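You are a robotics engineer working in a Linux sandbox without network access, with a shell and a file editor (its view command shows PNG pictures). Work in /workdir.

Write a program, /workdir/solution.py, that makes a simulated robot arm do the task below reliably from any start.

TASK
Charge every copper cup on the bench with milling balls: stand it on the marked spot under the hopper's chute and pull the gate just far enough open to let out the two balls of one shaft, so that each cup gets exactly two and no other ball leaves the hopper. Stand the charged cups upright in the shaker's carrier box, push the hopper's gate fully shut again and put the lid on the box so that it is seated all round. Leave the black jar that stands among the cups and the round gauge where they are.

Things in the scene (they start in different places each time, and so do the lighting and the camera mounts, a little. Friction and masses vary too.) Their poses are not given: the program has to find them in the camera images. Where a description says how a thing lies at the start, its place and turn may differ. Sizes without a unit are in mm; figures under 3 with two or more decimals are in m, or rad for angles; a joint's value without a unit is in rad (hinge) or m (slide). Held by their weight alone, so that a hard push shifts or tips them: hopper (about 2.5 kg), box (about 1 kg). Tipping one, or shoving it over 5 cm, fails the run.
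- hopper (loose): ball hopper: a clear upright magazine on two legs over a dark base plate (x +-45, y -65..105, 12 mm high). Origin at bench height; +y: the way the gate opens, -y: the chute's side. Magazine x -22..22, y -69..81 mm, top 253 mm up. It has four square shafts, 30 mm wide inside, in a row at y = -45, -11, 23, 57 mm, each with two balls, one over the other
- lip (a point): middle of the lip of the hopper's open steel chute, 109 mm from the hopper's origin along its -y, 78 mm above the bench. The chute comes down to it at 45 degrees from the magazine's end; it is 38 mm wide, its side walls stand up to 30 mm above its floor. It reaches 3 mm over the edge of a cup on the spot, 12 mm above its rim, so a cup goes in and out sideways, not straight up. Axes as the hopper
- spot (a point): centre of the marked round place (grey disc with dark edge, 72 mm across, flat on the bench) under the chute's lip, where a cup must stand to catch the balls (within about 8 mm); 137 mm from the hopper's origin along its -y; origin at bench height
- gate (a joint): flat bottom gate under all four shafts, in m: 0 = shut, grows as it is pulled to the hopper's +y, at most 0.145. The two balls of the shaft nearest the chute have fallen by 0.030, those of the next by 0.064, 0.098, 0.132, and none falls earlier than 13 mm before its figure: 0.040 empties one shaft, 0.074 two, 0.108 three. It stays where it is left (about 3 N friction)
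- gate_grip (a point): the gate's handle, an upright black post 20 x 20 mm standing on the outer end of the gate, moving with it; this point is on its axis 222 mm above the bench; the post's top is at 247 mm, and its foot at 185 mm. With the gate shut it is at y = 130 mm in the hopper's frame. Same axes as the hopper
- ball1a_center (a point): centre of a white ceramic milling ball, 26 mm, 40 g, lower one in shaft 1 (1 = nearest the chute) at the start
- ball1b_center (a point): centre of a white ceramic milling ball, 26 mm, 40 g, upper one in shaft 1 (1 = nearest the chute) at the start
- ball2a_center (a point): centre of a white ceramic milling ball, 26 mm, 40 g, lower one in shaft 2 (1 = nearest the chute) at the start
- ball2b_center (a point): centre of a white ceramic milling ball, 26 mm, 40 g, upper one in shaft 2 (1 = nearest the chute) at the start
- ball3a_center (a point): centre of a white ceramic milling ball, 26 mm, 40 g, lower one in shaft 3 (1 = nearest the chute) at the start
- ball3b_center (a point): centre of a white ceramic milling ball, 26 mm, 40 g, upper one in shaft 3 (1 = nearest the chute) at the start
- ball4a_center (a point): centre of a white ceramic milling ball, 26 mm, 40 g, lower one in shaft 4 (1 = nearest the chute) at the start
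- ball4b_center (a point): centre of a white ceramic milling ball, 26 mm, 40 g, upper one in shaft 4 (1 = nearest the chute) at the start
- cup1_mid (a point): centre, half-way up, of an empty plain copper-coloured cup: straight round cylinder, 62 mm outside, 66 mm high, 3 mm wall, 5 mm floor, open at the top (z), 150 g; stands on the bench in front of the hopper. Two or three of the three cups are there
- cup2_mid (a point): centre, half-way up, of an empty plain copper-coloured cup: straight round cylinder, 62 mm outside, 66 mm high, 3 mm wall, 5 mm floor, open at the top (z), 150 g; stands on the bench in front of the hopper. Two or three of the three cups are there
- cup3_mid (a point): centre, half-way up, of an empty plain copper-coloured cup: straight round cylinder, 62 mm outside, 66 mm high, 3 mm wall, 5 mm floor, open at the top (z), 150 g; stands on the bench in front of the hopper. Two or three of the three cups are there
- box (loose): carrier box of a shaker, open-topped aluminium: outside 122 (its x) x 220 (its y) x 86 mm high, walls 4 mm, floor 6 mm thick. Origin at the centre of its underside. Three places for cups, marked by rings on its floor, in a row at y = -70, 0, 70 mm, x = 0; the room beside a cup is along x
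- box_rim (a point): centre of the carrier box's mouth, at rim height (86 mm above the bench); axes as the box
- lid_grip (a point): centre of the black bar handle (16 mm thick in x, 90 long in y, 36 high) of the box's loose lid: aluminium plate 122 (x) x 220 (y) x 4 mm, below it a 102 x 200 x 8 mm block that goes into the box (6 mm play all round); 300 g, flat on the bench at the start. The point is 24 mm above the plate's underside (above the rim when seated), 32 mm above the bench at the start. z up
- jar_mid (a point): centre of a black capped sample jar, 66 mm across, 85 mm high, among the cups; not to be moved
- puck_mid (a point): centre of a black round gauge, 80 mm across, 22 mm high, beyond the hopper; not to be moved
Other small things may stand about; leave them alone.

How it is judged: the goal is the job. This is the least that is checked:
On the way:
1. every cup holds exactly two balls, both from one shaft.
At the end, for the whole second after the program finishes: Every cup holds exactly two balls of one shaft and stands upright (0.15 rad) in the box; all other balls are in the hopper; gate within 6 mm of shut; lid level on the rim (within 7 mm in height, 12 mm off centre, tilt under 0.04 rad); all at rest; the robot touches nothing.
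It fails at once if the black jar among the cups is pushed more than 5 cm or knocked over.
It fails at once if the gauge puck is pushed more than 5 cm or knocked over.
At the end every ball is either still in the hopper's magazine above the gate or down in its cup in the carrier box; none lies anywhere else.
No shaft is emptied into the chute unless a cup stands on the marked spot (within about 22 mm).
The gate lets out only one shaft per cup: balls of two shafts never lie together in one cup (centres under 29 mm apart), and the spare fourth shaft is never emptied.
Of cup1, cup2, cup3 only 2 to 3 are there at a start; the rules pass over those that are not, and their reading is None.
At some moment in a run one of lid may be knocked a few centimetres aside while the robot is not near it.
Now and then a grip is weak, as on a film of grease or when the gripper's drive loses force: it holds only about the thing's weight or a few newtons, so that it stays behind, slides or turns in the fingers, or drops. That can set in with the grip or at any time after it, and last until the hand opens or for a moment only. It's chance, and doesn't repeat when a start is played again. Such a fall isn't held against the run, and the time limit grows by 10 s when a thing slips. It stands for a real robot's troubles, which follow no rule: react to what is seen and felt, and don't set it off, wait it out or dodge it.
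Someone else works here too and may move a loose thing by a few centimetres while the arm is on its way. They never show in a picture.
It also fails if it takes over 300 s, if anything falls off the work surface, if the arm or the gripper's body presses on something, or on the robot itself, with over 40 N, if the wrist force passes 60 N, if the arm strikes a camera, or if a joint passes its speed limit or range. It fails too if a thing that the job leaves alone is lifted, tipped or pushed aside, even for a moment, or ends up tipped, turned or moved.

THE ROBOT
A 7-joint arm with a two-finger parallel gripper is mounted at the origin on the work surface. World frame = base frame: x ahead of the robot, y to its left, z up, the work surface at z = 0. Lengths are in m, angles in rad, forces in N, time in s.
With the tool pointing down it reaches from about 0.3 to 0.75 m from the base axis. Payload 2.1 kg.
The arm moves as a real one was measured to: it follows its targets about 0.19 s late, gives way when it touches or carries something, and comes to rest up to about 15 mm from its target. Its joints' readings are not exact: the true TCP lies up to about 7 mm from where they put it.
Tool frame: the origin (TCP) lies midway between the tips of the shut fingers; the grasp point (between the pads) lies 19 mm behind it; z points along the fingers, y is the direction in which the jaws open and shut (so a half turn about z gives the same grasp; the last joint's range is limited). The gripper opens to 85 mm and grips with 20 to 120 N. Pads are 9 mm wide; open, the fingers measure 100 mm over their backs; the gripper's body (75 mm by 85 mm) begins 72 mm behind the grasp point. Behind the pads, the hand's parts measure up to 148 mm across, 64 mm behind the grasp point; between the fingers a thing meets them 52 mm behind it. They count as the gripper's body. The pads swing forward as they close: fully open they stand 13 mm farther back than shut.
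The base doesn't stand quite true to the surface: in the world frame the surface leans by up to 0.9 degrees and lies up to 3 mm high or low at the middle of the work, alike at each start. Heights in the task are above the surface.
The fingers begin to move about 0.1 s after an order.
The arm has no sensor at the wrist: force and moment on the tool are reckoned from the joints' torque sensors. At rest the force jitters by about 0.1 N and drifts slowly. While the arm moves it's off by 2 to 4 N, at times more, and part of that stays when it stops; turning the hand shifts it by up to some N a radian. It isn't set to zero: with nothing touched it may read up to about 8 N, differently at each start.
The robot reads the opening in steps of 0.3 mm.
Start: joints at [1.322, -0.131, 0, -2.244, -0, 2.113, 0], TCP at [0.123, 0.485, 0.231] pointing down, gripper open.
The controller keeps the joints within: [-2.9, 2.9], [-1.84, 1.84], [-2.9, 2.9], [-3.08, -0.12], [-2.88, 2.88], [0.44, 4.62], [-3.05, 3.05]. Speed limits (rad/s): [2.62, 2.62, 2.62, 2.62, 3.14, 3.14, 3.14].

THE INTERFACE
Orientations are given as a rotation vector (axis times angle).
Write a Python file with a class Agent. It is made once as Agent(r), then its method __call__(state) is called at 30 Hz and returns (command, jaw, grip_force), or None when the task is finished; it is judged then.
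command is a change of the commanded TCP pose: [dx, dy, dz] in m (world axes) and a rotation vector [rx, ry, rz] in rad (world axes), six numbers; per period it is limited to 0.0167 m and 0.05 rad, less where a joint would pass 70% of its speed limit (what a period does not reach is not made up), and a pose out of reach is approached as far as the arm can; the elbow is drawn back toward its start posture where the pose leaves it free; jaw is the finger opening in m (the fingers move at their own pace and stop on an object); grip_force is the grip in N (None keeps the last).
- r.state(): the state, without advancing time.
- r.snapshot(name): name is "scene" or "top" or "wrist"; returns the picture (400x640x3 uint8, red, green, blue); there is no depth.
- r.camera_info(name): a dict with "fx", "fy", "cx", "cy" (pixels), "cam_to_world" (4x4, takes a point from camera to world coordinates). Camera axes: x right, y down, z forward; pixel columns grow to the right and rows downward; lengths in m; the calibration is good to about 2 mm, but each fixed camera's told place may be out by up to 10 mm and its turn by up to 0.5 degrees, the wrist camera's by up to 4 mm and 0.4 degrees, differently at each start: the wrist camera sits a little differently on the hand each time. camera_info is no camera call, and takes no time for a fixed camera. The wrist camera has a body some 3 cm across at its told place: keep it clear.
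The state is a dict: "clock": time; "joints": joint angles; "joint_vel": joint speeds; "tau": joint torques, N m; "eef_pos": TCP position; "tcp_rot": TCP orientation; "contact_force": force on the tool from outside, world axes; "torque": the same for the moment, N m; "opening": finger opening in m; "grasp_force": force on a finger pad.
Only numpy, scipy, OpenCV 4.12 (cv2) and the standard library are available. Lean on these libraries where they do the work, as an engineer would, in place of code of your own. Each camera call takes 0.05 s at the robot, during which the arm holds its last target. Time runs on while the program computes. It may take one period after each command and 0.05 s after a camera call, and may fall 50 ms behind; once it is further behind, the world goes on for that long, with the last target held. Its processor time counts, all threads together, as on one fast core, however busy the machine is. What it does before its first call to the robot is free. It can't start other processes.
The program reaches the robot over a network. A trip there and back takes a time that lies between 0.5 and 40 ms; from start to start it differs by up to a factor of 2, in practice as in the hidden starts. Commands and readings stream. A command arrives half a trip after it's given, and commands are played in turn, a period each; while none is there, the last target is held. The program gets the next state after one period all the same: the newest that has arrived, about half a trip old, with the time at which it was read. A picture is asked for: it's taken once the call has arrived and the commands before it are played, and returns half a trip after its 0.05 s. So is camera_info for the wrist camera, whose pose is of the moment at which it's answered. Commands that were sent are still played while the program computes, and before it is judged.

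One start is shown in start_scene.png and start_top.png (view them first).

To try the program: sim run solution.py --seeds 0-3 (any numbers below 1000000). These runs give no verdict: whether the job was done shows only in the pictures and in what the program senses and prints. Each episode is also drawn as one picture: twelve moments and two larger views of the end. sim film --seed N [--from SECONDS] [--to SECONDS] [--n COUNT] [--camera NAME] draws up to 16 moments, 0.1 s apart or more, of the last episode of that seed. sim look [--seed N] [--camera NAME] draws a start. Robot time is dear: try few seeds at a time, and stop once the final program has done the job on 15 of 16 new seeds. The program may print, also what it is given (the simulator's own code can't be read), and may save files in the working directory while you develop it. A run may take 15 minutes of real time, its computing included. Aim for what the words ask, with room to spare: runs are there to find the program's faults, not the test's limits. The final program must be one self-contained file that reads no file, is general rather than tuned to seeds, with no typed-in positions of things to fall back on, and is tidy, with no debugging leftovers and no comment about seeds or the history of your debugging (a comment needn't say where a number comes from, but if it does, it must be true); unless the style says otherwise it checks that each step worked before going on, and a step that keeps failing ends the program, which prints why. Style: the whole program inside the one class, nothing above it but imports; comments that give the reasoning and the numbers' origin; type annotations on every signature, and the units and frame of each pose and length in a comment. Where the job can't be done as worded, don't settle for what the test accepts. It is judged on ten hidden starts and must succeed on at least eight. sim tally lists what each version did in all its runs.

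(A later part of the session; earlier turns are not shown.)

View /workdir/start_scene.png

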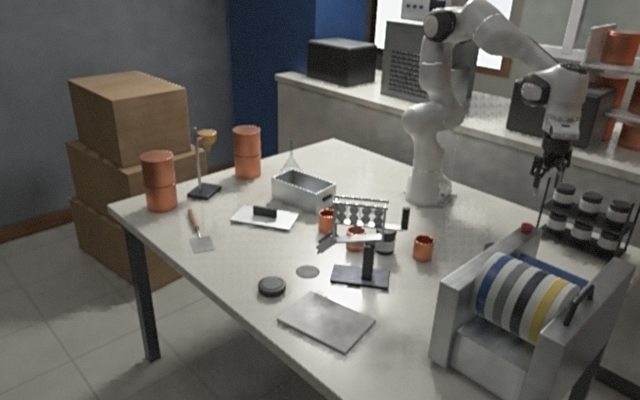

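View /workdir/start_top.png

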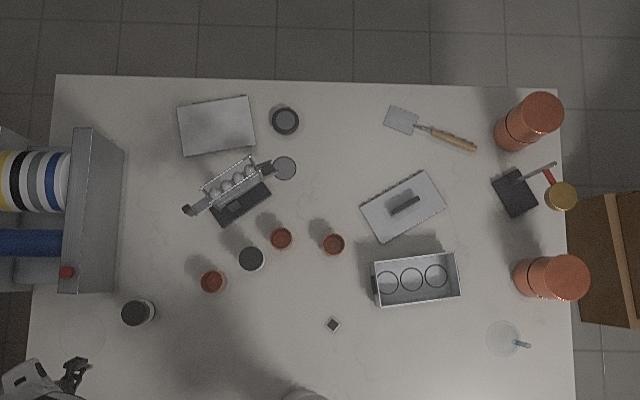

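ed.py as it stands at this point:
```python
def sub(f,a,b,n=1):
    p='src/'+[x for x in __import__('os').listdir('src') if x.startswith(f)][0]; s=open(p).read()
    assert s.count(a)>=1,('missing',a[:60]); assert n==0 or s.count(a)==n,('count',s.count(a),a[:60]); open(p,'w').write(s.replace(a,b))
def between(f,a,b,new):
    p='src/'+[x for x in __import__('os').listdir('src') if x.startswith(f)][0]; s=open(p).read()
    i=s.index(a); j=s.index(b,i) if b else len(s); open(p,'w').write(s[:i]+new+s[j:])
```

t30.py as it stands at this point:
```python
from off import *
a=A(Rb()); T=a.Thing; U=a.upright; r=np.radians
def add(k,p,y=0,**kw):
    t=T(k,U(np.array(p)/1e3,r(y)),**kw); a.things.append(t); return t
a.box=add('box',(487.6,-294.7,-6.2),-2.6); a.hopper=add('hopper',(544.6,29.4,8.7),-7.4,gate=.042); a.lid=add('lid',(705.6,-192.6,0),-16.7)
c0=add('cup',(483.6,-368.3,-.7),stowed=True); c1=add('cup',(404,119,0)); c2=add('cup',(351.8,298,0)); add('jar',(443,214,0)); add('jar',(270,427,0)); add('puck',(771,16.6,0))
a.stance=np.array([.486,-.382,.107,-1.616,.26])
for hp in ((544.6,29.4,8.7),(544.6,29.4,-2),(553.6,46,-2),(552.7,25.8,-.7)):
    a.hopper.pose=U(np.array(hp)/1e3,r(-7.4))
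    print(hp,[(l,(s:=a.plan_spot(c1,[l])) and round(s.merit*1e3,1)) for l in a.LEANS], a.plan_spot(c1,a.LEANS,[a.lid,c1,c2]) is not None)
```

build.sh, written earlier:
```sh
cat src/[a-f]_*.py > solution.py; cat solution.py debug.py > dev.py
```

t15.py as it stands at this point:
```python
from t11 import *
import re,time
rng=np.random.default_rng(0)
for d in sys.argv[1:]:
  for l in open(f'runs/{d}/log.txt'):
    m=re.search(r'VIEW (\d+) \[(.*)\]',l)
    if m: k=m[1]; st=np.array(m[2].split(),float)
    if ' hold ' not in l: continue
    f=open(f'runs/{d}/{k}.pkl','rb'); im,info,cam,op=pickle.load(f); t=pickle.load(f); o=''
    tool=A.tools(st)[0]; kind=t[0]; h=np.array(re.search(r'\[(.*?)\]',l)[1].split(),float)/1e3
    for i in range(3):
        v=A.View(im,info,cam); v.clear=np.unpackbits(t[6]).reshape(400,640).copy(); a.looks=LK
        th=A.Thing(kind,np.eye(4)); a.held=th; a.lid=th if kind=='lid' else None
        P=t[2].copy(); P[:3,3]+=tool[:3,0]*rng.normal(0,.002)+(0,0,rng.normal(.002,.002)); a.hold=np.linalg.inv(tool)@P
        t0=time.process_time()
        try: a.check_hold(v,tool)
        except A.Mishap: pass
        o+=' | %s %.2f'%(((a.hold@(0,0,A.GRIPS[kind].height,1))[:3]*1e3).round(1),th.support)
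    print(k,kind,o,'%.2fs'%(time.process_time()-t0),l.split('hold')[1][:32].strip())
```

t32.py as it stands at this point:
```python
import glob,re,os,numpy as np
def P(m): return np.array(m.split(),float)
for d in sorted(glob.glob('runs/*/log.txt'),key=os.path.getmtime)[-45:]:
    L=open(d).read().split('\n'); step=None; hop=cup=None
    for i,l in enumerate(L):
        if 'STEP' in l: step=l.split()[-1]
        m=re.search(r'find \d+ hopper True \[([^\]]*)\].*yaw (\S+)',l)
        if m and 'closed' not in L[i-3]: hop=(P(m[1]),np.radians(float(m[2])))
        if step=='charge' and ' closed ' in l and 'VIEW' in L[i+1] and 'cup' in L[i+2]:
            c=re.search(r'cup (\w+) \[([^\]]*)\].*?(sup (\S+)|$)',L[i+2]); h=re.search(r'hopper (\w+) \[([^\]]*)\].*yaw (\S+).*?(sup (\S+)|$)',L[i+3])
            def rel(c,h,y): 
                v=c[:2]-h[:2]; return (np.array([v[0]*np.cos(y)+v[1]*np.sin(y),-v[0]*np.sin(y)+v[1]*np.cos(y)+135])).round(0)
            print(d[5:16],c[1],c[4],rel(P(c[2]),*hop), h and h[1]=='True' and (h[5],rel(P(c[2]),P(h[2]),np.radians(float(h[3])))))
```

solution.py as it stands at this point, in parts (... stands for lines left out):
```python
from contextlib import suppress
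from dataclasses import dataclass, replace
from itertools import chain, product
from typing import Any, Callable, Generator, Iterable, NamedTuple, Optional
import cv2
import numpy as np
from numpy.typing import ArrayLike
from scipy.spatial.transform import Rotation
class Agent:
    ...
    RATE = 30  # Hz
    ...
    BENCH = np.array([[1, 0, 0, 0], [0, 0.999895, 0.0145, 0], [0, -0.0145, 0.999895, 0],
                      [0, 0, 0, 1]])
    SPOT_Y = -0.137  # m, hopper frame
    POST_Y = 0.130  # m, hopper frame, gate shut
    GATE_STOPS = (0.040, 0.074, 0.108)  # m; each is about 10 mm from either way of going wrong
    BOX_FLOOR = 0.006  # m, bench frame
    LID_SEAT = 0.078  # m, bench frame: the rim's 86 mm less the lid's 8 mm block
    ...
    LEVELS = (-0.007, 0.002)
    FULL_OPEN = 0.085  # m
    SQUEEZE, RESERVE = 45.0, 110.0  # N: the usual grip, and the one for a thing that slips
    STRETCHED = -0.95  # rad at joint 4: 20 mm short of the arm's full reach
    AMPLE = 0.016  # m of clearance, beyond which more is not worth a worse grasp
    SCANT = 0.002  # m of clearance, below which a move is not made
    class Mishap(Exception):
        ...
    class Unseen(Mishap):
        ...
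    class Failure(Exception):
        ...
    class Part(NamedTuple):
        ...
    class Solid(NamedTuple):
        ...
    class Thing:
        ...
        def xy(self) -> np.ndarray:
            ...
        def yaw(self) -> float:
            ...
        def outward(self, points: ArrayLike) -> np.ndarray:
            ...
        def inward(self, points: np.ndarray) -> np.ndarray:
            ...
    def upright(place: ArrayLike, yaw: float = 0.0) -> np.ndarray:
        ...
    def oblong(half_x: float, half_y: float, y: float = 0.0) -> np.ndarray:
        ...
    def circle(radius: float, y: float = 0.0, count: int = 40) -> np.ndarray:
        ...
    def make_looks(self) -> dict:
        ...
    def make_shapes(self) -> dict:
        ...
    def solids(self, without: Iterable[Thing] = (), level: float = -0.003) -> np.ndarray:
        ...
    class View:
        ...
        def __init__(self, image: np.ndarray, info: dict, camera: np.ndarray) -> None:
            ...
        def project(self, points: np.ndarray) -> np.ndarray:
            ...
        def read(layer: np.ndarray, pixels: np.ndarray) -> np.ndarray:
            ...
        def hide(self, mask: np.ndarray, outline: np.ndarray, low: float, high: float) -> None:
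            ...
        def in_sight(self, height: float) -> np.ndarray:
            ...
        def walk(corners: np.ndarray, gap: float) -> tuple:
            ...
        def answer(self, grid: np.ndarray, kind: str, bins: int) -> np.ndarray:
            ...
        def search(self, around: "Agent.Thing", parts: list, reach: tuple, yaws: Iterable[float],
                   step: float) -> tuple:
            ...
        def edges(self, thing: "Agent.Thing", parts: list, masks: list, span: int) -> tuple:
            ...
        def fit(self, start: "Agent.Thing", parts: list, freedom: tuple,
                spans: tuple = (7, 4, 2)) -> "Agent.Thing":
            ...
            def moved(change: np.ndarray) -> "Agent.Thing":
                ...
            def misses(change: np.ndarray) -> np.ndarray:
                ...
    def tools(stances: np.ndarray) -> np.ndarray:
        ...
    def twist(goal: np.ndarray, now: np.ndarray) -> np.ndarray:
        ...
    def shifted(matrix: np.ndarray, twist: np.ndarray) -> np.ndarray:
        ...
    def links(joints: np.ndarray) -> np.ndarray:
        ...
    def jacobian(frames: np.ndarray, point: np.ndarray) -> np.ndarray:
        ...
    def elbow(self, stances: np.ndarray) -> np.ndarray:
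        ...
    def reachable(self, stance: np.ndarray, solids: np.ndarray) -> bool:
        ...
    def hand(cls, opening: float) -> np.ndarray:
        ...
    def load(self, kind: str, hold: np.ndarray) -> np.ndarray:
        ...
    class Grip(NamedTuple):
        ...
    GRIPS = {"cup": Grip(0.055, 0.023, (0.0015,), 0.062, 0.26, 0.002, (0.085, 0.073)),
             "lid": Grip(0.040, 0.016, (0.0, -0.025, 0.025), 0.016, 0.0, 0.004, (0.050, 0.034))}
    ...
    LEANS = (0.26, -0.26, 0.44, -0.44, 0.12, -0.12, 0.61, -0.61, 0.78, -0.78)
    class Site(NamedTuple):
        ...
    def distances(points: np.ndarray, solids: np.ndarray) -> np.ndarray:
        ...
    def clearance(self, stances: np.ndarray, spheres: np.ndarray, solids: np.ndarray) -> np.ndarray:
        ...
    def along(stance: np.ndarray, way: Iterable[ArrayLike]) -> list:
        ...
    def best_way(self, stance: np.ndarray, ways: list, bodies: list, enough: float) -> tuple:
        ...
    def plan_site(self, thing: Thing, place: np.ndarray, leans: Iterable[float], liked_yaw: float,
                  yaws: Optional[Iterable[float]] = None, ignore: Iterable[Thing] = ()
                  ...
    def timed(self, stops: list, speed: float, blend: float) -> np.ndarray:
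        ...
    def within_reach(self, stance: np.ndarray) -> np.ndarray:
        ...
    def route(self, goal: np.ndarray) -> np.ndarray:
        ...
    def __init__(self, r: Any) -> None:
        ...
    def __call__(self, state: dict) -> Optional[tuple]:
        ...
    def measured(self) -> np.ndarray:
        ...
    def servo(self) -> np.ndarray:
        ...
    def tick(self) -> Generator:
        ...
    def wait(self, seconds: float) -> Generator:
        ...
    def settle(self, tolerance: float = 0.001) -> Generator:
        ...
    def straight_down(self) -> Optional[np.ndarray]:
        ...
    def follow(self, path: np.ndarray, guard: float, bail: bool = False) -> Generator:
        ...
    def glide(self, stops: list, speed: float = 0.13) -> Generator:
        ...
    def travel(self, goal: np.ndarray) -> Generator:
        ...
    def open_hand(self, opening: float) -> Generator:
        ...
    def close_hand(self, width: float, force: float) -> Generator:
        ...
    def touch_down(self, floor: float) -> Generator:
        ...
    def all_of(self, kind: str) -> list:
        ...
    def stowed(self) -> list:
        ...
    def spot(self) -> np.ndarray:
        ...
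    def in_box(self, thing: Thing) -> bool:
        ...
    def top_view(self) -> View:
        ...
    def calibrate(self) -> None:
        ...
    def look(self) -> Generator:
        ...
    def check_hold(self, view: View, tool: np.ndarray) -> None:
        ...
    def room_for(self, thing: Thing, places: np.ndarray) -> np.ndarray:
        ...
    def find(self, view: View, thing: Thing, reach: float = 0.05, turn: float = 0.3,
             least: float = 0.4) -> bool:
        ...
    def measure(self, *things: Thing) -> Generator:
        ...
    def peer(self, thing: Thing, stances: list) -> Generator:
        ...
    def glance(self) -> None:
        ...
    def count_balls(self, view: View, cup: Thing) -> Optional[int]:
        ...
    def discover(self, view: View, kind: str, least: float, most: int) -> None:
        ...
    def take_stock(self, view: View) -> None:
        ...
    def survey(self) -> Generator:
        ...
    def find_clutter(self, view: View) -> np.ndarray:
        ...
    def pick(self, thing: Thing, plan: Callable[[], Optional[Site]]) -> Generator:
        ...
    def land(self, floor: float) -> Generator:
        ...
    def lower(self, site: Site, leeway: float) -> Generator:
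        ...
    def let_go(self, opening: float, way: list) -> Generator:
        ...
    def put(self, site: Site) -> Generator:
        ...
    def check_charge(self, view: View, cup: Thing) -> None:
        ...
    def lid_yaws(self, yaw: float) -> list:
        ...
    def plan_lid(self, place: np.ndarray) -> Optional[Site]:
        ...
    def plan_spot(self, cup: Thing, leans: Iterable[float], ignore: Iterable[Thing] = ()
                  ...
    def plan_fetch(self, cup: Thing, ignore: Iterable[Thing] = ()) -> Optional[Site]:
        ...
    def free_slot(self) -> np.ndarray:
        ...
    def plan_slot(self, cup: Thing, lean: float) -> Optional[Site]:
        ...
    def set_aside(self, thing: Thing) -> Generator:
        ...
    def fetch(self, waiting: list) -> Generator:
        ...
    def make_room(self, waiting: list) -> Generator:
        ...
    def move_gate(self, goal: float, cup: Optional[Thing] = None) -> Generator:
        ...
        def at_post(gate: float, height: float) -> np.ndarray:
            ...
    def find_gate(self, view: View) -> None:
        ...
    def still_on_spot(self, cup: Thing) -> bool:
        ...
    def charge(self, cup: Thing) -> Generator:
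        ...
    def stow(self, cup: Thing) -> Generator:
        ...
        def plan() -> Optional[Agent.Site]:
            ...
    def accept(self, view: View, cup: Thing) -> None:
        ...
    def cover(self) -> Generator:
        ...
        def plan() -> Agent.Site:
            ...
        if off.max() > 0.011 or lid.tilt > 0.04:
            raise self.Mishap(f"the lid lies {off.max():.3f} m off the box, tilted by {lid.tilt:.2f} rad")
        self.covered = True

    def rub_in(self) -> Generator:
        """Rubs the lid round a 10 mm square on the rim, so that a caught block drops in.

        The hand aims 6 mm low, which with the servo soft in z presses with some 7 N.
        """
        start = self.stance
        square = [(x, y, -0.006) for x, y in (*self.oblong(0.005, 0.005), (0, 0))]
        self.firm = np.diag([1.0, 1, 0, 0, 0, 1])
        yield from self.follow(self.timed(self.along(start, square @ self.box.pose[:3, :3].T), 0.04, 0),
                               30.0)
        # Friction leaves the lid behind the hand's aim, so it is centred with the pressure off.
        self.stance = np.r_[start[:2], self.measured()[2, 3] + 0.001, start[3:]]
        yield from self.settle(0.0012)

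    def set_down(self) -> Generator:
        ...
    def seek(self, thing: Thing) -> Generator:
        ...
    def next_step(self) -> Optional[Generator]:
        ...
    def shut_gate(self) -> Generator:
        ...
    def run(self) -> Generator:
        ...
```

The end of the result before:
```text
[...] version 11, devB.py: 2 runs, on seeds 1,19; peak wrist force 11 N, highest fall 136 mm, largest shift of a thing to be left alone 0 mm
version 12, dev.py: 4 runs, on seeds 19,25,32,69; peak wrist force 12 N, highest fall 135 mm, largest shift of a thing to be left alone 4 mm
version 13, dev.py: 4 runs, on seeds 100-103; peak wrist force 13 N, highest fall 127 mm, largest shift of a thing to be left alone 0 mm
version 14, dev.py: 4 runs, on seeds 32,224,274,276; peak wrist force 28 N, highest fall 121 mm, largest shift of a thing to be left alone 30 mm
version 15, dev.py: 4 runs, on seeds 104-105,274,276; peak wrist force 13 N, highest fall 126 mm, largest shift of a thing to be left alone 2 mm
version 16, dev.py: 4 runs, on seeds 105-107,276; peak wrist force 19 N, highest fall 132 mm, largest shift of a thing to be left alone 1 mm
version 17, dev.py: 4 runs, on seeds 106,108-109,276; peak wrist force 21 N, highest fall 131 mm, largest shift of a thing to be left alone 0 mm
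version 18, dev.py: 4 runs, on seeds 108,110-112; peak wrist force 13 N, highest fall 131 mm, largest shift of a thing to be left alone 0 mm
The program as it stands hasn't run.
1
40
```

```bash
cd /workdir && cat > t33.py <<'E'
import glob,re,os,pickle,numpy as np
np.set_printoptions(precision=3,suppress=True,linewidth=200)
def best(d,k,kind,n):
    f=open(f'{d}/{k}.pkl','rb'); pickle.load(f); F=[]
    while True:
        try: F.append(pickle.load(f))
        except EOFError: break
    return max([t for t in F if t[0]==kind and t[1]==n],key=lambda t:t[4])
for p in sorted(glob.glob('runs/*/log.txt'),key=os.path.getmtime):
    s=open(p).read(); d=os.path.dirname(p)
    if 'STEP None' not in s: continue
    try:
        kb=re.findall(r'find (\d+) box True',s)[-1]; kl=re.findall(r'find (\d+) lid True',s)[-1]
        b=best(d,kb,'box',5); l=best(d,kl,'lid',2); R=b[2][:2,:2]
        print(d,'box',b[2][:2,2]@R,'lid',l[2][:2,2]@R,'diff',(l[2][:2,2]-b[2][:2,2])@R,'sup %.2f %.2f'%(b[4],l[4]),'dxy',((l[2][:2,3]-b[2][:2,3])@R*1e3).round(1),'dz %.1f'%((l[2][2,3]-b[2][2,3])*1e3))
    except Exception as e: print(d,e)
E
python3 t33.py
```

View /workdir/pics/film_49_110.png

```text
runs/226432711 box [ 0.    -0.001] lid [ 0.004 -0.002] diff [ 0.004 -0.   ] sup 0.50 0.78 dxy [ 0.1 -0.1] dz 73.9
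runs/226877811 box [ 0.    -0.004] lid [ 0.027 -0.004] diff [ 0.026 -0.   ] sup 0.98 0.79 dxy [-5.1  1. ] dz 73.9
runs/226877588 box [-0.    -0.001] lid [ 0.017 -0.006] diff [ 0.017 -0.005] sup 0.92 0.74 dxy [-5.1  1.9] dz 74.0
runs/226877879 box [0.001 0.001] lid [0.016 0.007] diff [0.016 0.006] sup 0.95 0.59 dxy [-4.  -0.1] dz 73.7
runs/227665553 box [0.004 0.001] lid [ 0.008 -0.011] diff [ 0.004 -0.012] sup 0.96 0.86 dxy [-3.5  3.6] dz 70.6
runs/227665651 box [ 0.004 -0.002] lid [ 0.003 -0.007] diff [-0.    -0.005] sup 0.97 0.85 dxy [-1.3  2.4] dz 68.7
runs/227665652 box [-0.001 -0.003] lid [0.021 0.007] diff [0.022 0.01 ] sup 0.94 0.98 dxy [-5.5  0.6] dz 72.1
runs/228187181 box [ 0.004 -0.001] lid [ 0.023 -0.   ] diff [0.02 0.  ] sup 0.96 0.89 dxy [-2.7  8. ] dz 78.5
runs/228675729 box [-0.005 -0.006] lid [0.015 0.006] diff [0.02  0.012] sup 0.89 0.86 dxy [-4.5 -0.7] dz 73.3
runs/228675732 box [0.004 0.001] lid [ 0.008 -0.001] diff [ 0.005 -0.002] sup 0.96 0.89 dxy [-4.6  0.2] dz 75.8
runs/228676975 box [-0. -0.] lid [ 0.003 -0.009] diff [ 0.003 -0.009] sup 0.93 0.80 dxy [-3.2  1.2] dz 76.6
runs/229356537 box [ 0.001 -0.   ] lid [0.007 0.006] diff [0.006 0.006] sup 1.00 0.90 dxy [-4.1 -0.9] dz 72.2
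runs/229356595 box [0.008 0.002] lid [ 0.006 -0.001] diff [-0.002 -0.002] sup 0.83 0.82 dxy [-4.2  2.4] dz 76.6
runs/229356593 box [0.004 0.   ] lid [ 0.013 -0.002] diff [ 0.009 -0.002] sup 0.98 0.85 dxy [-3.8  2. ] dz 72.6
runs/23075632416 box [ 0.003 -0.001] lid [ 0.025 -0.007] diff [ 0.022 -0.006] sup 0.93 0.97 dxy [-4.7  0.1] dz 75.4
runs/23075633336 box [ 0.004 -0.   ] lid [ 0.003 -0.009] diff [-0.001 -0.008] sup 0.89 0.86 dxy [-5.2 -0.9] dz 69.8
runs/23133783410 box [ 0.002 -0.004] lid [0.03  0.001] diff [0.028 0.005] sup 0.95 0.82 dxy [-5.7 -3.4] dz 72.2
runs/23133759506 box [-0.    -0.004] lid [ 0.032 -0.013] diff [ 0.032 -0.009] sup 0.99 0.85 dxy [-7.7  3.9] dz 76.6
runs/23323289486 box [0.01 0.  ] lid [ 0.015 -0.006] diff [ 0.005 -0.006] sup 0.92 0.96 dxy [-4.4  2.6] dz 73.8
runs/23323319634 box [ 0.008 -0.002] lid [ 0.02  -0.007] diff [ 0.012 -0.005] sup 0.97 0.96 dxy [-5.3  2.2] dz 72.0
runs/23323304627 box [ 0.001 -0.   ] lid [ 0.007 -0.008] diff [ 0.006 -0.008] sup 0.97 0.91 dxy [-4.3  1.3] dz 77.0
runs/23397173799 box [ 0.003 -0.001] lid [ 0.022 -0.001] diff [ 0.019 -0.   ] sup 0.97 0.87 dxy [-1.7 -0.5] dz 71.6
runs/23397159607 box [-0.     0.001] lid [ 0.008 -0.021] diff [ 0.008 -0.022] sup 0.96 0.90 dxy [-5.7  6.4] dz 74.9
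runs/23441405015 box [0.007 0.002] lid [ 0.022 -0.033] diff [ 0.014 -0.035] sup 0.87 0.93 dxy [-8.4  1.3] dz 71.2
runs/23441405626 box [ 0.001 -0.005] lid [ 0.026 -0.015] diff [ 0.025 -0.011] sup 0.93 0.88 dxy [-6.  -0.4] dz 73.1
runs/23441373419 box [ 0.003 -0.001] lid [ 0.007 -0.027] diff [ 0.003 -0.026] sup 0.80 0.88 dxy [-5.5  0.9] dz 71.8
runs/23441404039 box [ 0.001 -0.006] lid [0.014 0.002] diff [0.013 0.008] sup 0.94 0.93 dxy [-4.5  0.5] dz 72.2
```

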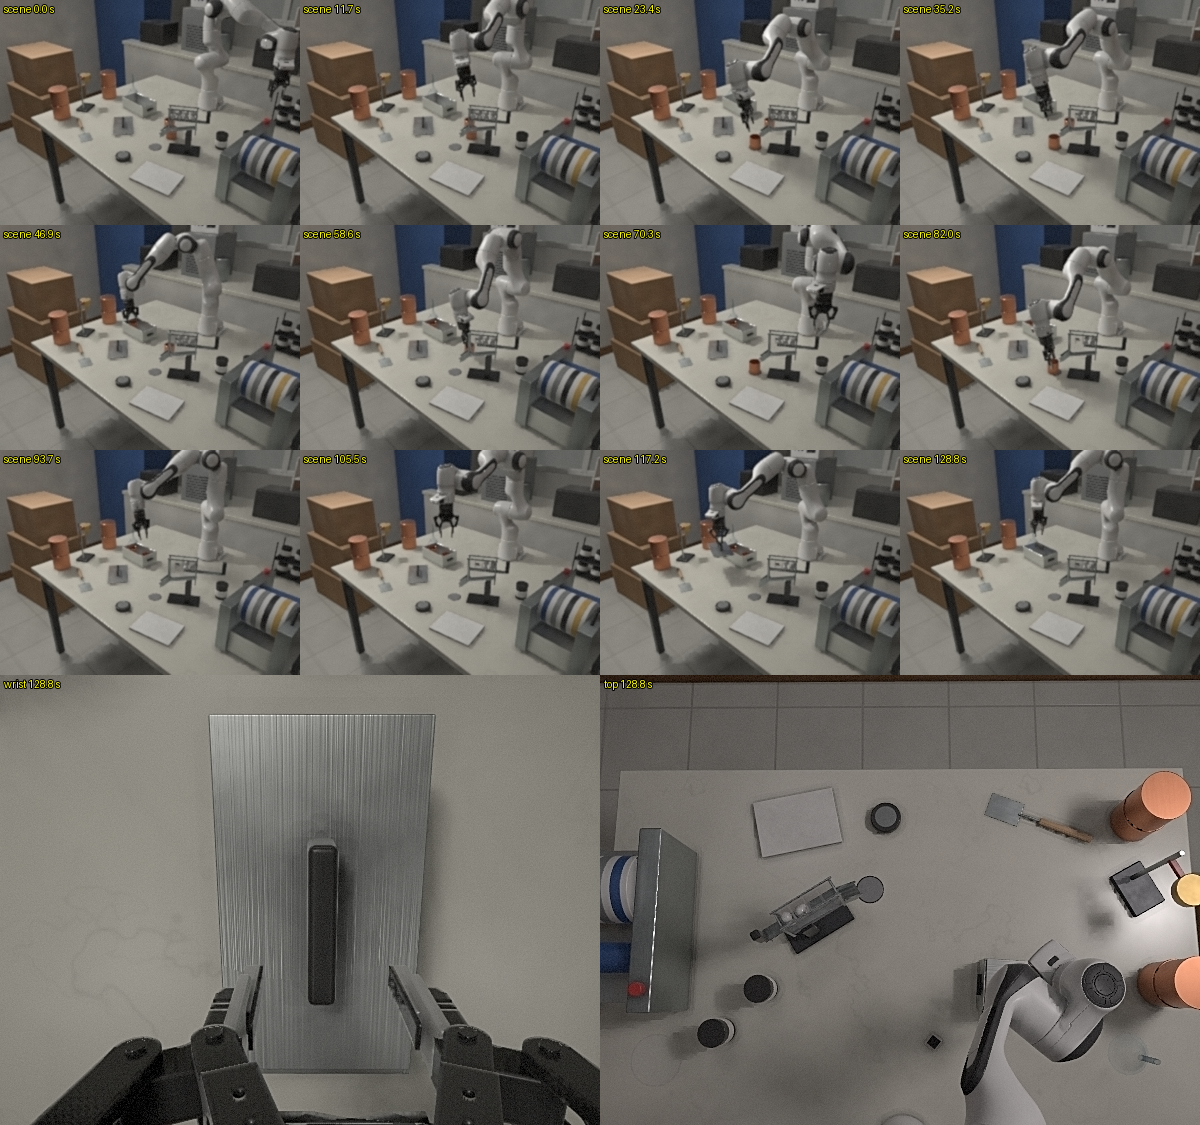

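```bash
cd /workdir && for r in 23441405015 23441373419; do tail -22 runs/$r/log.txt; done; cat > t34.py <<'E'
import re,subprocess,cv2,numpy as np,sys
o=[]
for r in sys.argv[1:]:
    s=open(f'runs/{r}/log.txt').read(); kb=re.findall(r'find (\d+) box True',s)[-1]; kl=re.findall(r'find (\d+) lid True',s)[-1]
    subprocess.run(['python3','show.py',r,kb,kl]); o.append(cv2.imread('m.png'))
cv2.imwrite('m.png',cv2.resize(np.vstack(o),None,fx=1.4,fy=1.4))
E
python3 t34.py 23441405015 23441373419
```

View /workdir/m.png

```text
110.1 VIEW 42 [ 0.605 -0.261  0.019  0.855  0.   ]
110.1   hold [ -2.6  -0.3 -14.8] sup 0.75 tilt [-0.064 -0.078]
111.5 MISHAP the grip on the lid is weak
111.5 VIEW 43 [ 0.605 -0.261  0.094  0.855  0.   ]
111.5   find 43 lid False [ 605.7 -259.7   -6.2] d [0. 0. 0.] yaw -41.2 g 0.0 [0.22, 0.28]
111.5 STEP cover
112.3 VIEW 44 [ 0.606 -0.26   0.093  0.851  0.   ]
112.3   find 44 lid True [ 605.  -261.    -4.3] d [-0.7 -1.2  1.9] yaw -41.3 g 0.0 sup 0.89 tilt 0.003
114.2 close [ 0.605 -0.261  0.02   0.849  0.   ] [-0.6  0.2  1.2]
114.7 closed 0.013923000000000001 47.52722438754972
114.9 VIEW 45 [ 0.605 -0.261  0.02   0.849  0.   ]
114.9   hold [  3.   -0.2 -14.4] sup 0.73 tilt [ 0.007 -0.   ]
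115.9 VIEW 46 [ 0.605 -0.261  0.04   0.849  0.   ]
115.9   hold [  2.9  -0.3 -14.3] sup 0.69 tilt [0.009 0.001]
118.0 VIEW 47 [ 0.466 -0.321  0.167  1.484  0.   ]
118.0   hold [  3.   -0.2 -14.3] sup 0.71 tilt [0.01  0.003]
118.0   find 47 box True [ 372.5 -312.8   -1.4] d [ 6.1 -2.9  5.6] yaw -5.0 g 0.0 sup 0.86 tilt 0.008
119.8 PUT [ 0.372 -0.316  0.102  1.475  0.   ] 0.05 [[0.0, 0.0, 0.075]] [[0.0, 0.0, 0.02]] 0.016
122.4 touch -5.0 xyerr [-0.3 -0.3]
127.5 VIEW 48 [ 0.372 -0.316  0.173  1.475  0.   ]
127.5   find 48 lid True [ 365.2 -310.8   73.7] d [-6.6  1.   1. ] yaw -5.4 g 0.0 sup 0.93 tilt 0.040
127.5 STEP None
164.6 VIEW 62 [ 0.562  0.158  0.291 -0.129  0.   ]
164.6   find 62 hopper True [543.2  28.8   6.6] d [-2.6 -3.9 -0.9] yaw -7.0 g -1.1 sup 0.74 tilt 0.012
164.6   gate -1.2 [0.0, 0.0, 0.0, 0.05, 0.75, 0.75, 0.13, 0.0, 0.01, 0.01, 0.0]
164.6 VIEW 63 [ 0.562  0.158  0.291 -0.129  0.   ]
164.6   find 63 lid True [ 706.9 -192.1   -5.5] d [ 1.9 -6.6  1. ] yaw -16.5 g 0.0 sup 0.97 tilt 0.000
164.6 STEP cover
168.3 VIEW 64 [ 0.705 -0.186  0.093  1.274  0.   ]
168.3   find 64 lid True [ 704.  -187.9   -4.4] d [-1.  -2.3  2.1] yaw -17.6 g 0.0 sup 0.83 tilt 0.010
169.9 close [ 0.704 -0.188  0.02   1.263  0.   ] [-1.3  0.6  1.4]
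170.4 closed 0.014196 47.094085260264364
170.6 VIEW 65 [ 0.704 -0.188  0.02   1.263  0.   ]
170.6   hold [  2.2  -0.7 -12.4] sup 0.78 tilt [-0.011  0.008]
171.5 VIEW 66 [ 0.704 -0.188  0.04   1.263  0.   ]
171.5   hold [  2.9  -0.6 -14.2] sup 0.74 tilt [0.   0.01]
173.4 VIEW 67 [ 0.588 -0.302  0.169  1.52   0.   ]
173.4   hold [  3.4  -0.2 -16.4] sup 0.69 tilt [0.002 0.01 ]
173.4   find 67 box True [ 490.4 -295.6    0.1] d [ 3.1 -0.9  5.2] yaw -2.8 g 0.0 sup 0.80 tilt 0.003
175.7 PUT [ 0.491 -0.299  0.102  1.52   0.   ] 0.05 [[0.0, 0.0, 0.075]] [[0.0, 0.0, 0.02]] 0.016
178.9 touch -5.7 xyerr [ 0.2 -0.1]
183.9 VIEW 68 [ 0.491 -0.299  0.172  1.52   0.   ]
183.9   find 68 lid True [ 484.5 -294.3   72.3] d [-4.3  0.5 -2.4] yaw -2.8 g 0.0 sup 0.88 tilt 0.028
183.9 STEP None
```

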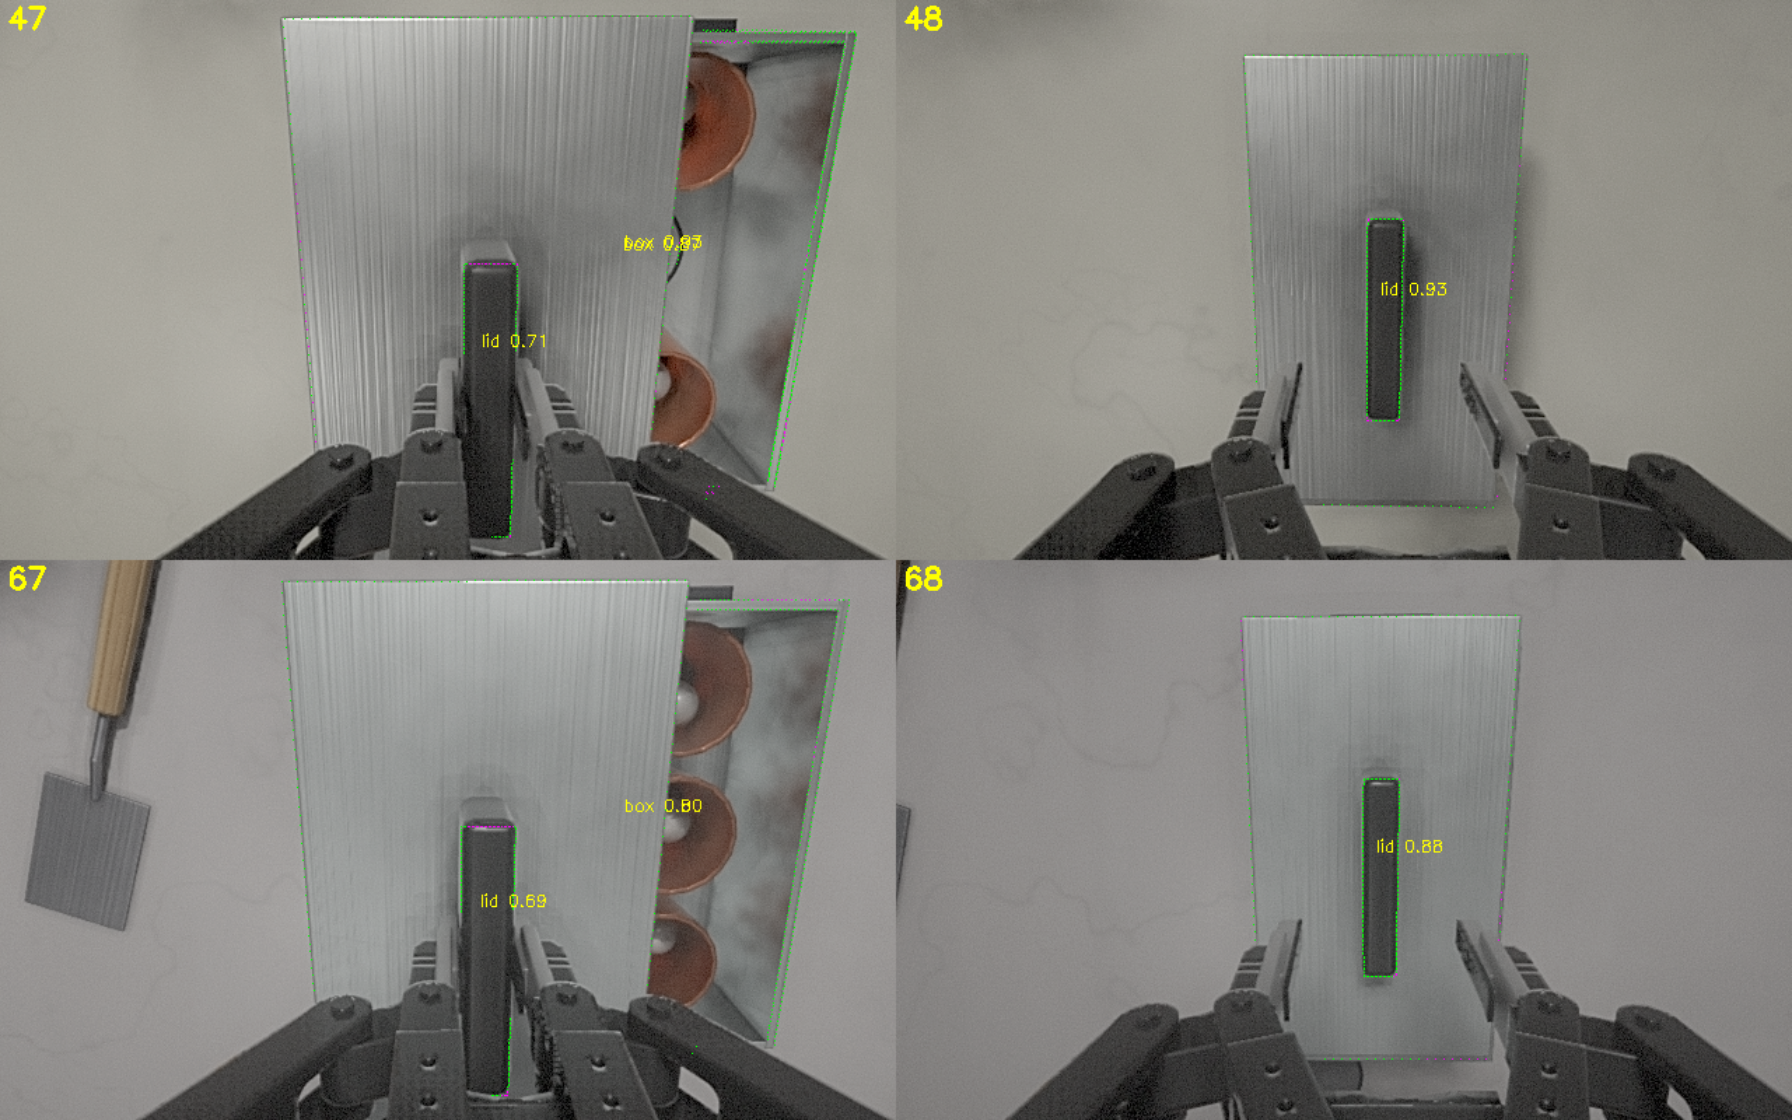

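```bash
cd /workdir && cat > t35.py <<'E'
import re,numpy as np,sys
for r in sys.argv[1:]:
    s=open(f'runs/{r}/log.txt').read(); t=float(re.findall(r'([\d.]+) touch',s)[-1])
    N=np.fromfile(f'runs/{r}/num.bin').reshape(-1,31); c=N[:,0]; f0=N[(c>t-1.5)&(c<t-1),14].mean()
    print(r,[round(N[(c>t+a)&(c<t+a+.4),14].mean()-f0,1) for a in np.arange(0,4.8,.4)])
E
python3 t35.py 23441373419 23441405015 23441404039 23441405626 23397173799 | sed 's/np.float64//g'; awk 'length>104 {print FILENAME":"FNR": "length": "$0}' src/*.py; python3 -m pyflakes solution.py 2>&1 | head; grep -n -i "seed\|debug\|TODO\|used to\|no longer\|now " solution.py
```

```text
23441373419 [(3.2), (6.1), (5.7), (5.8), (4.2), (3.8), (-0.2), (1.0), (0.0), (0.1), (2.4), (3.3)]
23441405015 [(4.6), (8.4), (7.0), (8.6), (6.0), (6.1), (1.6), (1.3), (1.1), (1.9), (3.1), (3.4)]
23441404039 [(2.8), (4.1), (3.4), (4.2), (3.7), (2.7), (-0.0), (0.2), (0.7), (1.8), (2.3), (1.4)]
23441405626 [(2.5), (2.9), (5.0), (6.6), (5.5), (5.2), (-1.0), (-1.0), (-0.3), (1.3), (4.0), (1.8)]
23397173799 [(3.8), (6.2), (5.7), (6.0), (5.8), (4.9), (-0.1), (0.3), (2.5), (2.1), (3.6), (3.3)]
src/b_vision.py:253: 107:                     samples.append((answers[z, part.kind], *self.walk(outline, 2.5 * step / part.density)))
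src/b_vision.py:342: 105:             share = across[np.abs(misses(change)) < 1.5].sum(axis=0) / np.maximum(across.sum(axis=0), 10)
src/c_plan.py:9: 106:         poses[:, :3, :3], poses[:, :3, 3] = Rotation.from_euler("ZYX", angles).as_matrix(), stances[:, :3]
src/c_plan.py:247: 108:             empty_ways = [[length * np.array([np.sin(s) * np.cos(yaw), np.sin(s) * np.sin(yaw), np.cos(s)])]
src/c_plan.py:307: 105:         spheres = self.hand(self.state["opening"] if self.held else max(self.jaw, self.state["opening"]))
src/c_plan.py:326: 111:             wanted = np.minimum((end_gaps - 0.004 + 0.25 * off_ends).min(axis=1), 0.022 if self.held else 0.03)
src/d_move.py:115: 105:         if over_box or self.clearance(np.linspace(stance, self.stance, 8), spheres, solids).min() < 0.01:
src/e_find.py:120: 109:                 moved = view.fit(replace(start, pose=self.upright(places[best], yaws[best])), parts, freedom)
src/e_find.py:197: 108:                 if not (found and thing.support > 0.55 and np.linalg.norm(thing.xy - known[:2, 3]) > 0.018):
src/f_task.py:49: 109:             raise self.Mishap(f"the {thing.kind} {'caught on something' if caught else 'crept in the hand'}")
src/f_task.py:137: 107:         gaps = np.minimum(self.distances(places + (0, 0, 0.01), self.solids(set(self.things) - set(fixed)))
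src/f_task.py:205: 105:             cup = next((cup for cup in waiting if (site := self.plan_fetch(cup)) and site.merit > 0.002),
src/f_task.py:219: 107:             yield from self.peer(self.hopper, self.along(site.stance, shifts @ self.hopper.pose[:3, :3].T))
src/f_task.py:422: 105:         off = np.abs(np.abs(box.inward(lid.outward([(0, y, 0) for y in (-0.1, 0.1)]))[:, :2]) - (0, 0.1))
src/f_task.py:424: 106:             raise self.Mishap(f"the lid lies {off.max():.3f} m off the box, tilted by {lid.tilt:.2f} rad")
1456:        # The cup now hides most of the spot, so the earlier picture of that counts as well.
1533:                raise self.Mishap("the cup is no longer on the spot")
1646:        # up to 0.027 rad. The box is now hidden, so its last pose has to serve.
```

```bash
cd /workdir && cp solution.py /tmp/before.py && cat > p19.py <<'E'
from ed import *
sub('f','presses with some 7 N.','presses with 4 to 8 N.')
sub('b','''samples.append((answers[z, part.kind], *self.walk(outline, 2.5 * step / part.density)))''','''samples.append((answers[z, part.kind],
                                    *self.walk(outline, 2.5 * step / part.density)))''')
sub('b','''share = across[np.abs(misses(change)) < 1.5].sum(axis=0) / np.maximum(across.sum(axis=0), 10)''','''share = (across[np.abs(misses(change)) < 1.5].sum(axis=0)
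                     / np.maximum(across.sum(axis=0), 10))''')
sub('c','''poses[:, :3, :3], poses[:, :3, 3] = Rotation.from_euler("ZYX", angles).as_matrix(), stances[:, :3]''','''poses[:, :3, :3] = Rotation.from_euler("ZYX", angles).as_matrix()
        poses[:, :3, 3] = stances[:, :3]''')
sub('c','''np.sin(s) * np.sin(yaw), np.cos(s)])]''','''np.sin(s) * np.sin(yaw),
                                              np.cos(s)])]''')
sub('c','''spheres = self.hand(self.state["opening"] if self.held else max(self.jaw, self.state["opening"]))''','''opening = self.state["opening"]
        spheres = self.hand(opening if self.held else max(self.jaw, opening))''')
sub('c','''off_ends).min(axis=1), 0.022 if self.held else 0.03)''','''off_ends).min(axis=1),
                                0.022 if self.held else 0.03)''')
sub('d','''        if over_box or self.clearance(np.linspace(stance, self.stance, 8), spheres, solids).min() < 0.01:
            return None
        return stance''','''        gap = self.clearance(np.linspace(stance, self.stance, 8), spheres, solids).min()
        return None if over_box or gap < 0.01 else stance''')
sub('e','''moved = view.fit(replace(start, pose=self.upright(places[best], yaws[best])), parts, freedom)''','''moved = view.fit(replace(start, pose=self.upright(places[best], yaws[best])),
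                                 parts, freedom)''')
sub('e','''                if not (found and thing.support > 0.55 and np.linalg.norm(thing.xy - known[:2, 3]) > 0.018):''','''                shift = np.linalg.norm(thing.xy - known[:2, 3])
                if not (found and thing.support > 0.55 and shift > 0.018):''')
sub('f','''            raise self.Mishap(f"the {thing.kind} {'caught on something' if caught else 'crept in the hand'}")''','''            what = "caught on something" if caught else "crept in the hand"
            raise self.Mishap(f"the {thing.kind} {what}")''')
sub('f','''        gaps = np.minimum(self.distances(places + (0, 0, 0.01), self.solids(set(self.things) - set(fixed)))
                          - 0.031, 0.005)''','''        gaps = self.distances(places + (0, 0, 0.01), self.solids(set(self.things) - set(fixed)))
        gaps = np.minimum(gaps - 0.031, 0.005)''')
sub('f','''cup = next((cup for cup in waiting if (site := self.plan_fetch(cup)) and site.merit > 0.002),
                       None)''','''cup = next((cup for cup in waiting
                        if (site := self.plan_fetch(cup)) and site.merit > 0.002), None)''')
sub('f','''self.peer(self.hopper, self.along(site.stance, shifts @''','''self.peer(self.hopper,
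                                 self.along(site.stance, shifts @''')
sub('f','''        off = np.abs(np.abs(box.inward(lid.outward([(0, y, 0) for y in (-0.1, 0.1)]))[:, :2]) - (0, 0.1))
        if off.max() > 0.011 or lid.tilt > 0.04:
            raise self.Mishap(f"the lid lies {off.max():.3f} m off the box, tilted by {lid.tilt:.2f} rad")''','''        ends = box.inward(lid.outward([(0, y, 0) for y in (-0.1, 0.1)]))
        off = np.abs(np.abs(ends[:, :2]) - (0, 0.1)).max()
        if off > 0.011 or lid.tilt > 0.04:
            raise self.Mishap(f"the lid lies {off:.3f} m off the box, tilted by {lid.tilt:.2f} rad")''')
E
python3 p19.py && sh build.sh && OMP_NUM_THREADS=1 python3 t30.py | cut -c1-120 && python3 - <<'E'
import ast
t=ast.parse(open('solution.py').read())
print([type(n).__name__ for n in t.body])
for n in ast.walk(t):
    if isinstance(n,ast.FunctionDef):
        bad=[a.arg for a in n.args.args+([n.args.vararg] if n.args.vararg else []) if a.annotation is None and a.arg not in('self','cls')]
        if bad or n.returns is None or not ast.get_docstring(n): print(n.name,bad)
E
md5sum solution.py; sim run solution.py --seeds 113-116 2>&1 | tail -40
```

```text
(544.6, 29.4, 8.7) [(0.26, np.float64(9.1)), (-0.26, np.float64(12.0)), (0.44, np.float64(12.2)), (-0.44, np.float64(10.
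(544.6, 29.4, -2) [(0.26, np.float64(9.1)), (-0.26, np.float64(12.0)), (0.44, np.float64(12.2)), (-0.44, np.float64(10.2
(553.6, 46, -2) [(0.26, np.float64(9.1)), (-0.26, np.float64(12.0)), (0.44, np.float64(12.2)), (-0.44, np.float64(10.2))
(552.7, 25.8, -0.7) [(0.26, np.float64(9.1)), (-0.26, np.float64(12.0)), (0.44, np.float64(12.2)), (-0.44, np.float64(10
['ImportFrom', 'ImportFrom', 'ImportFrom', 'ImportFrom', 'Import', 'Import', 'ImportFrom', 'ImportFrom', 'ClassDef']
848c349508642b8b6e6e80fdad840b27  solution.py
seed 113: ran (134.18 s, 9.28 s of it while the program computed)
  peaks (forces smoothed over 0.04 s; joint_speed as a share of its limit): {'wrist_N': 11.49, 'joint_speed': 0.58}
  printed:
    13 s: the grip on the cup is weak; trying again
    91 s: the cup crept in the hand; trying again
    Done: 2 cups charged and boxed, gate shut, lid seated.
seed 114: ran (119.27 s, 6.69 s of it while the program computed)
  peaks (forces smoothed over 0.04 s; joint_speed as a share of its limit): {'wrist_N': 11.07, 'joint_speed': 0.65}; upsets: ['lid knocked at 55.1 s']
  printed:
    Done: 2 cups charged and boxed, gate shut, lid seated.
seed 115: ran (137.22 s, 8.73 s of it while the program computed)
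  peaks (forces smoothed over 0.04 s; joint_speed as a share of its limit): {'wrist_N': 12.79, 'joint_speed': 0.52}; upsets: ['lid knocked at 9.7 s']
  printed:
    91 s: the cup crept in the hand; trying again
    Done: 2 cups charged and boxed, gate shut, lid seated.
seed 116: ran (181.37 s, 11.28 s of it while the program computed)
  peaks (forces smoothed over 0.04 s; joint_speed as a share of its limit): {'wrist_N': 10.64, 'joint_speed': 0.54}; upsets: ['lid knocked at 62.7 s']
  printed:
    43 s: the cup crept in the hand; trying again
    Done: 3 cups charged and boxed, gate shut, lid seated.
seed 113 drawn, picture: /workdir/pics/film_53_113.png
seed 114 drawn, picture: /workdir/pics/film_53_114.png
seed 115 drawn, picture: /workdir/pics/film_53_115.png
seed 116 drawn, picture: /workdir/pics/film_53_116.png
4 run
```

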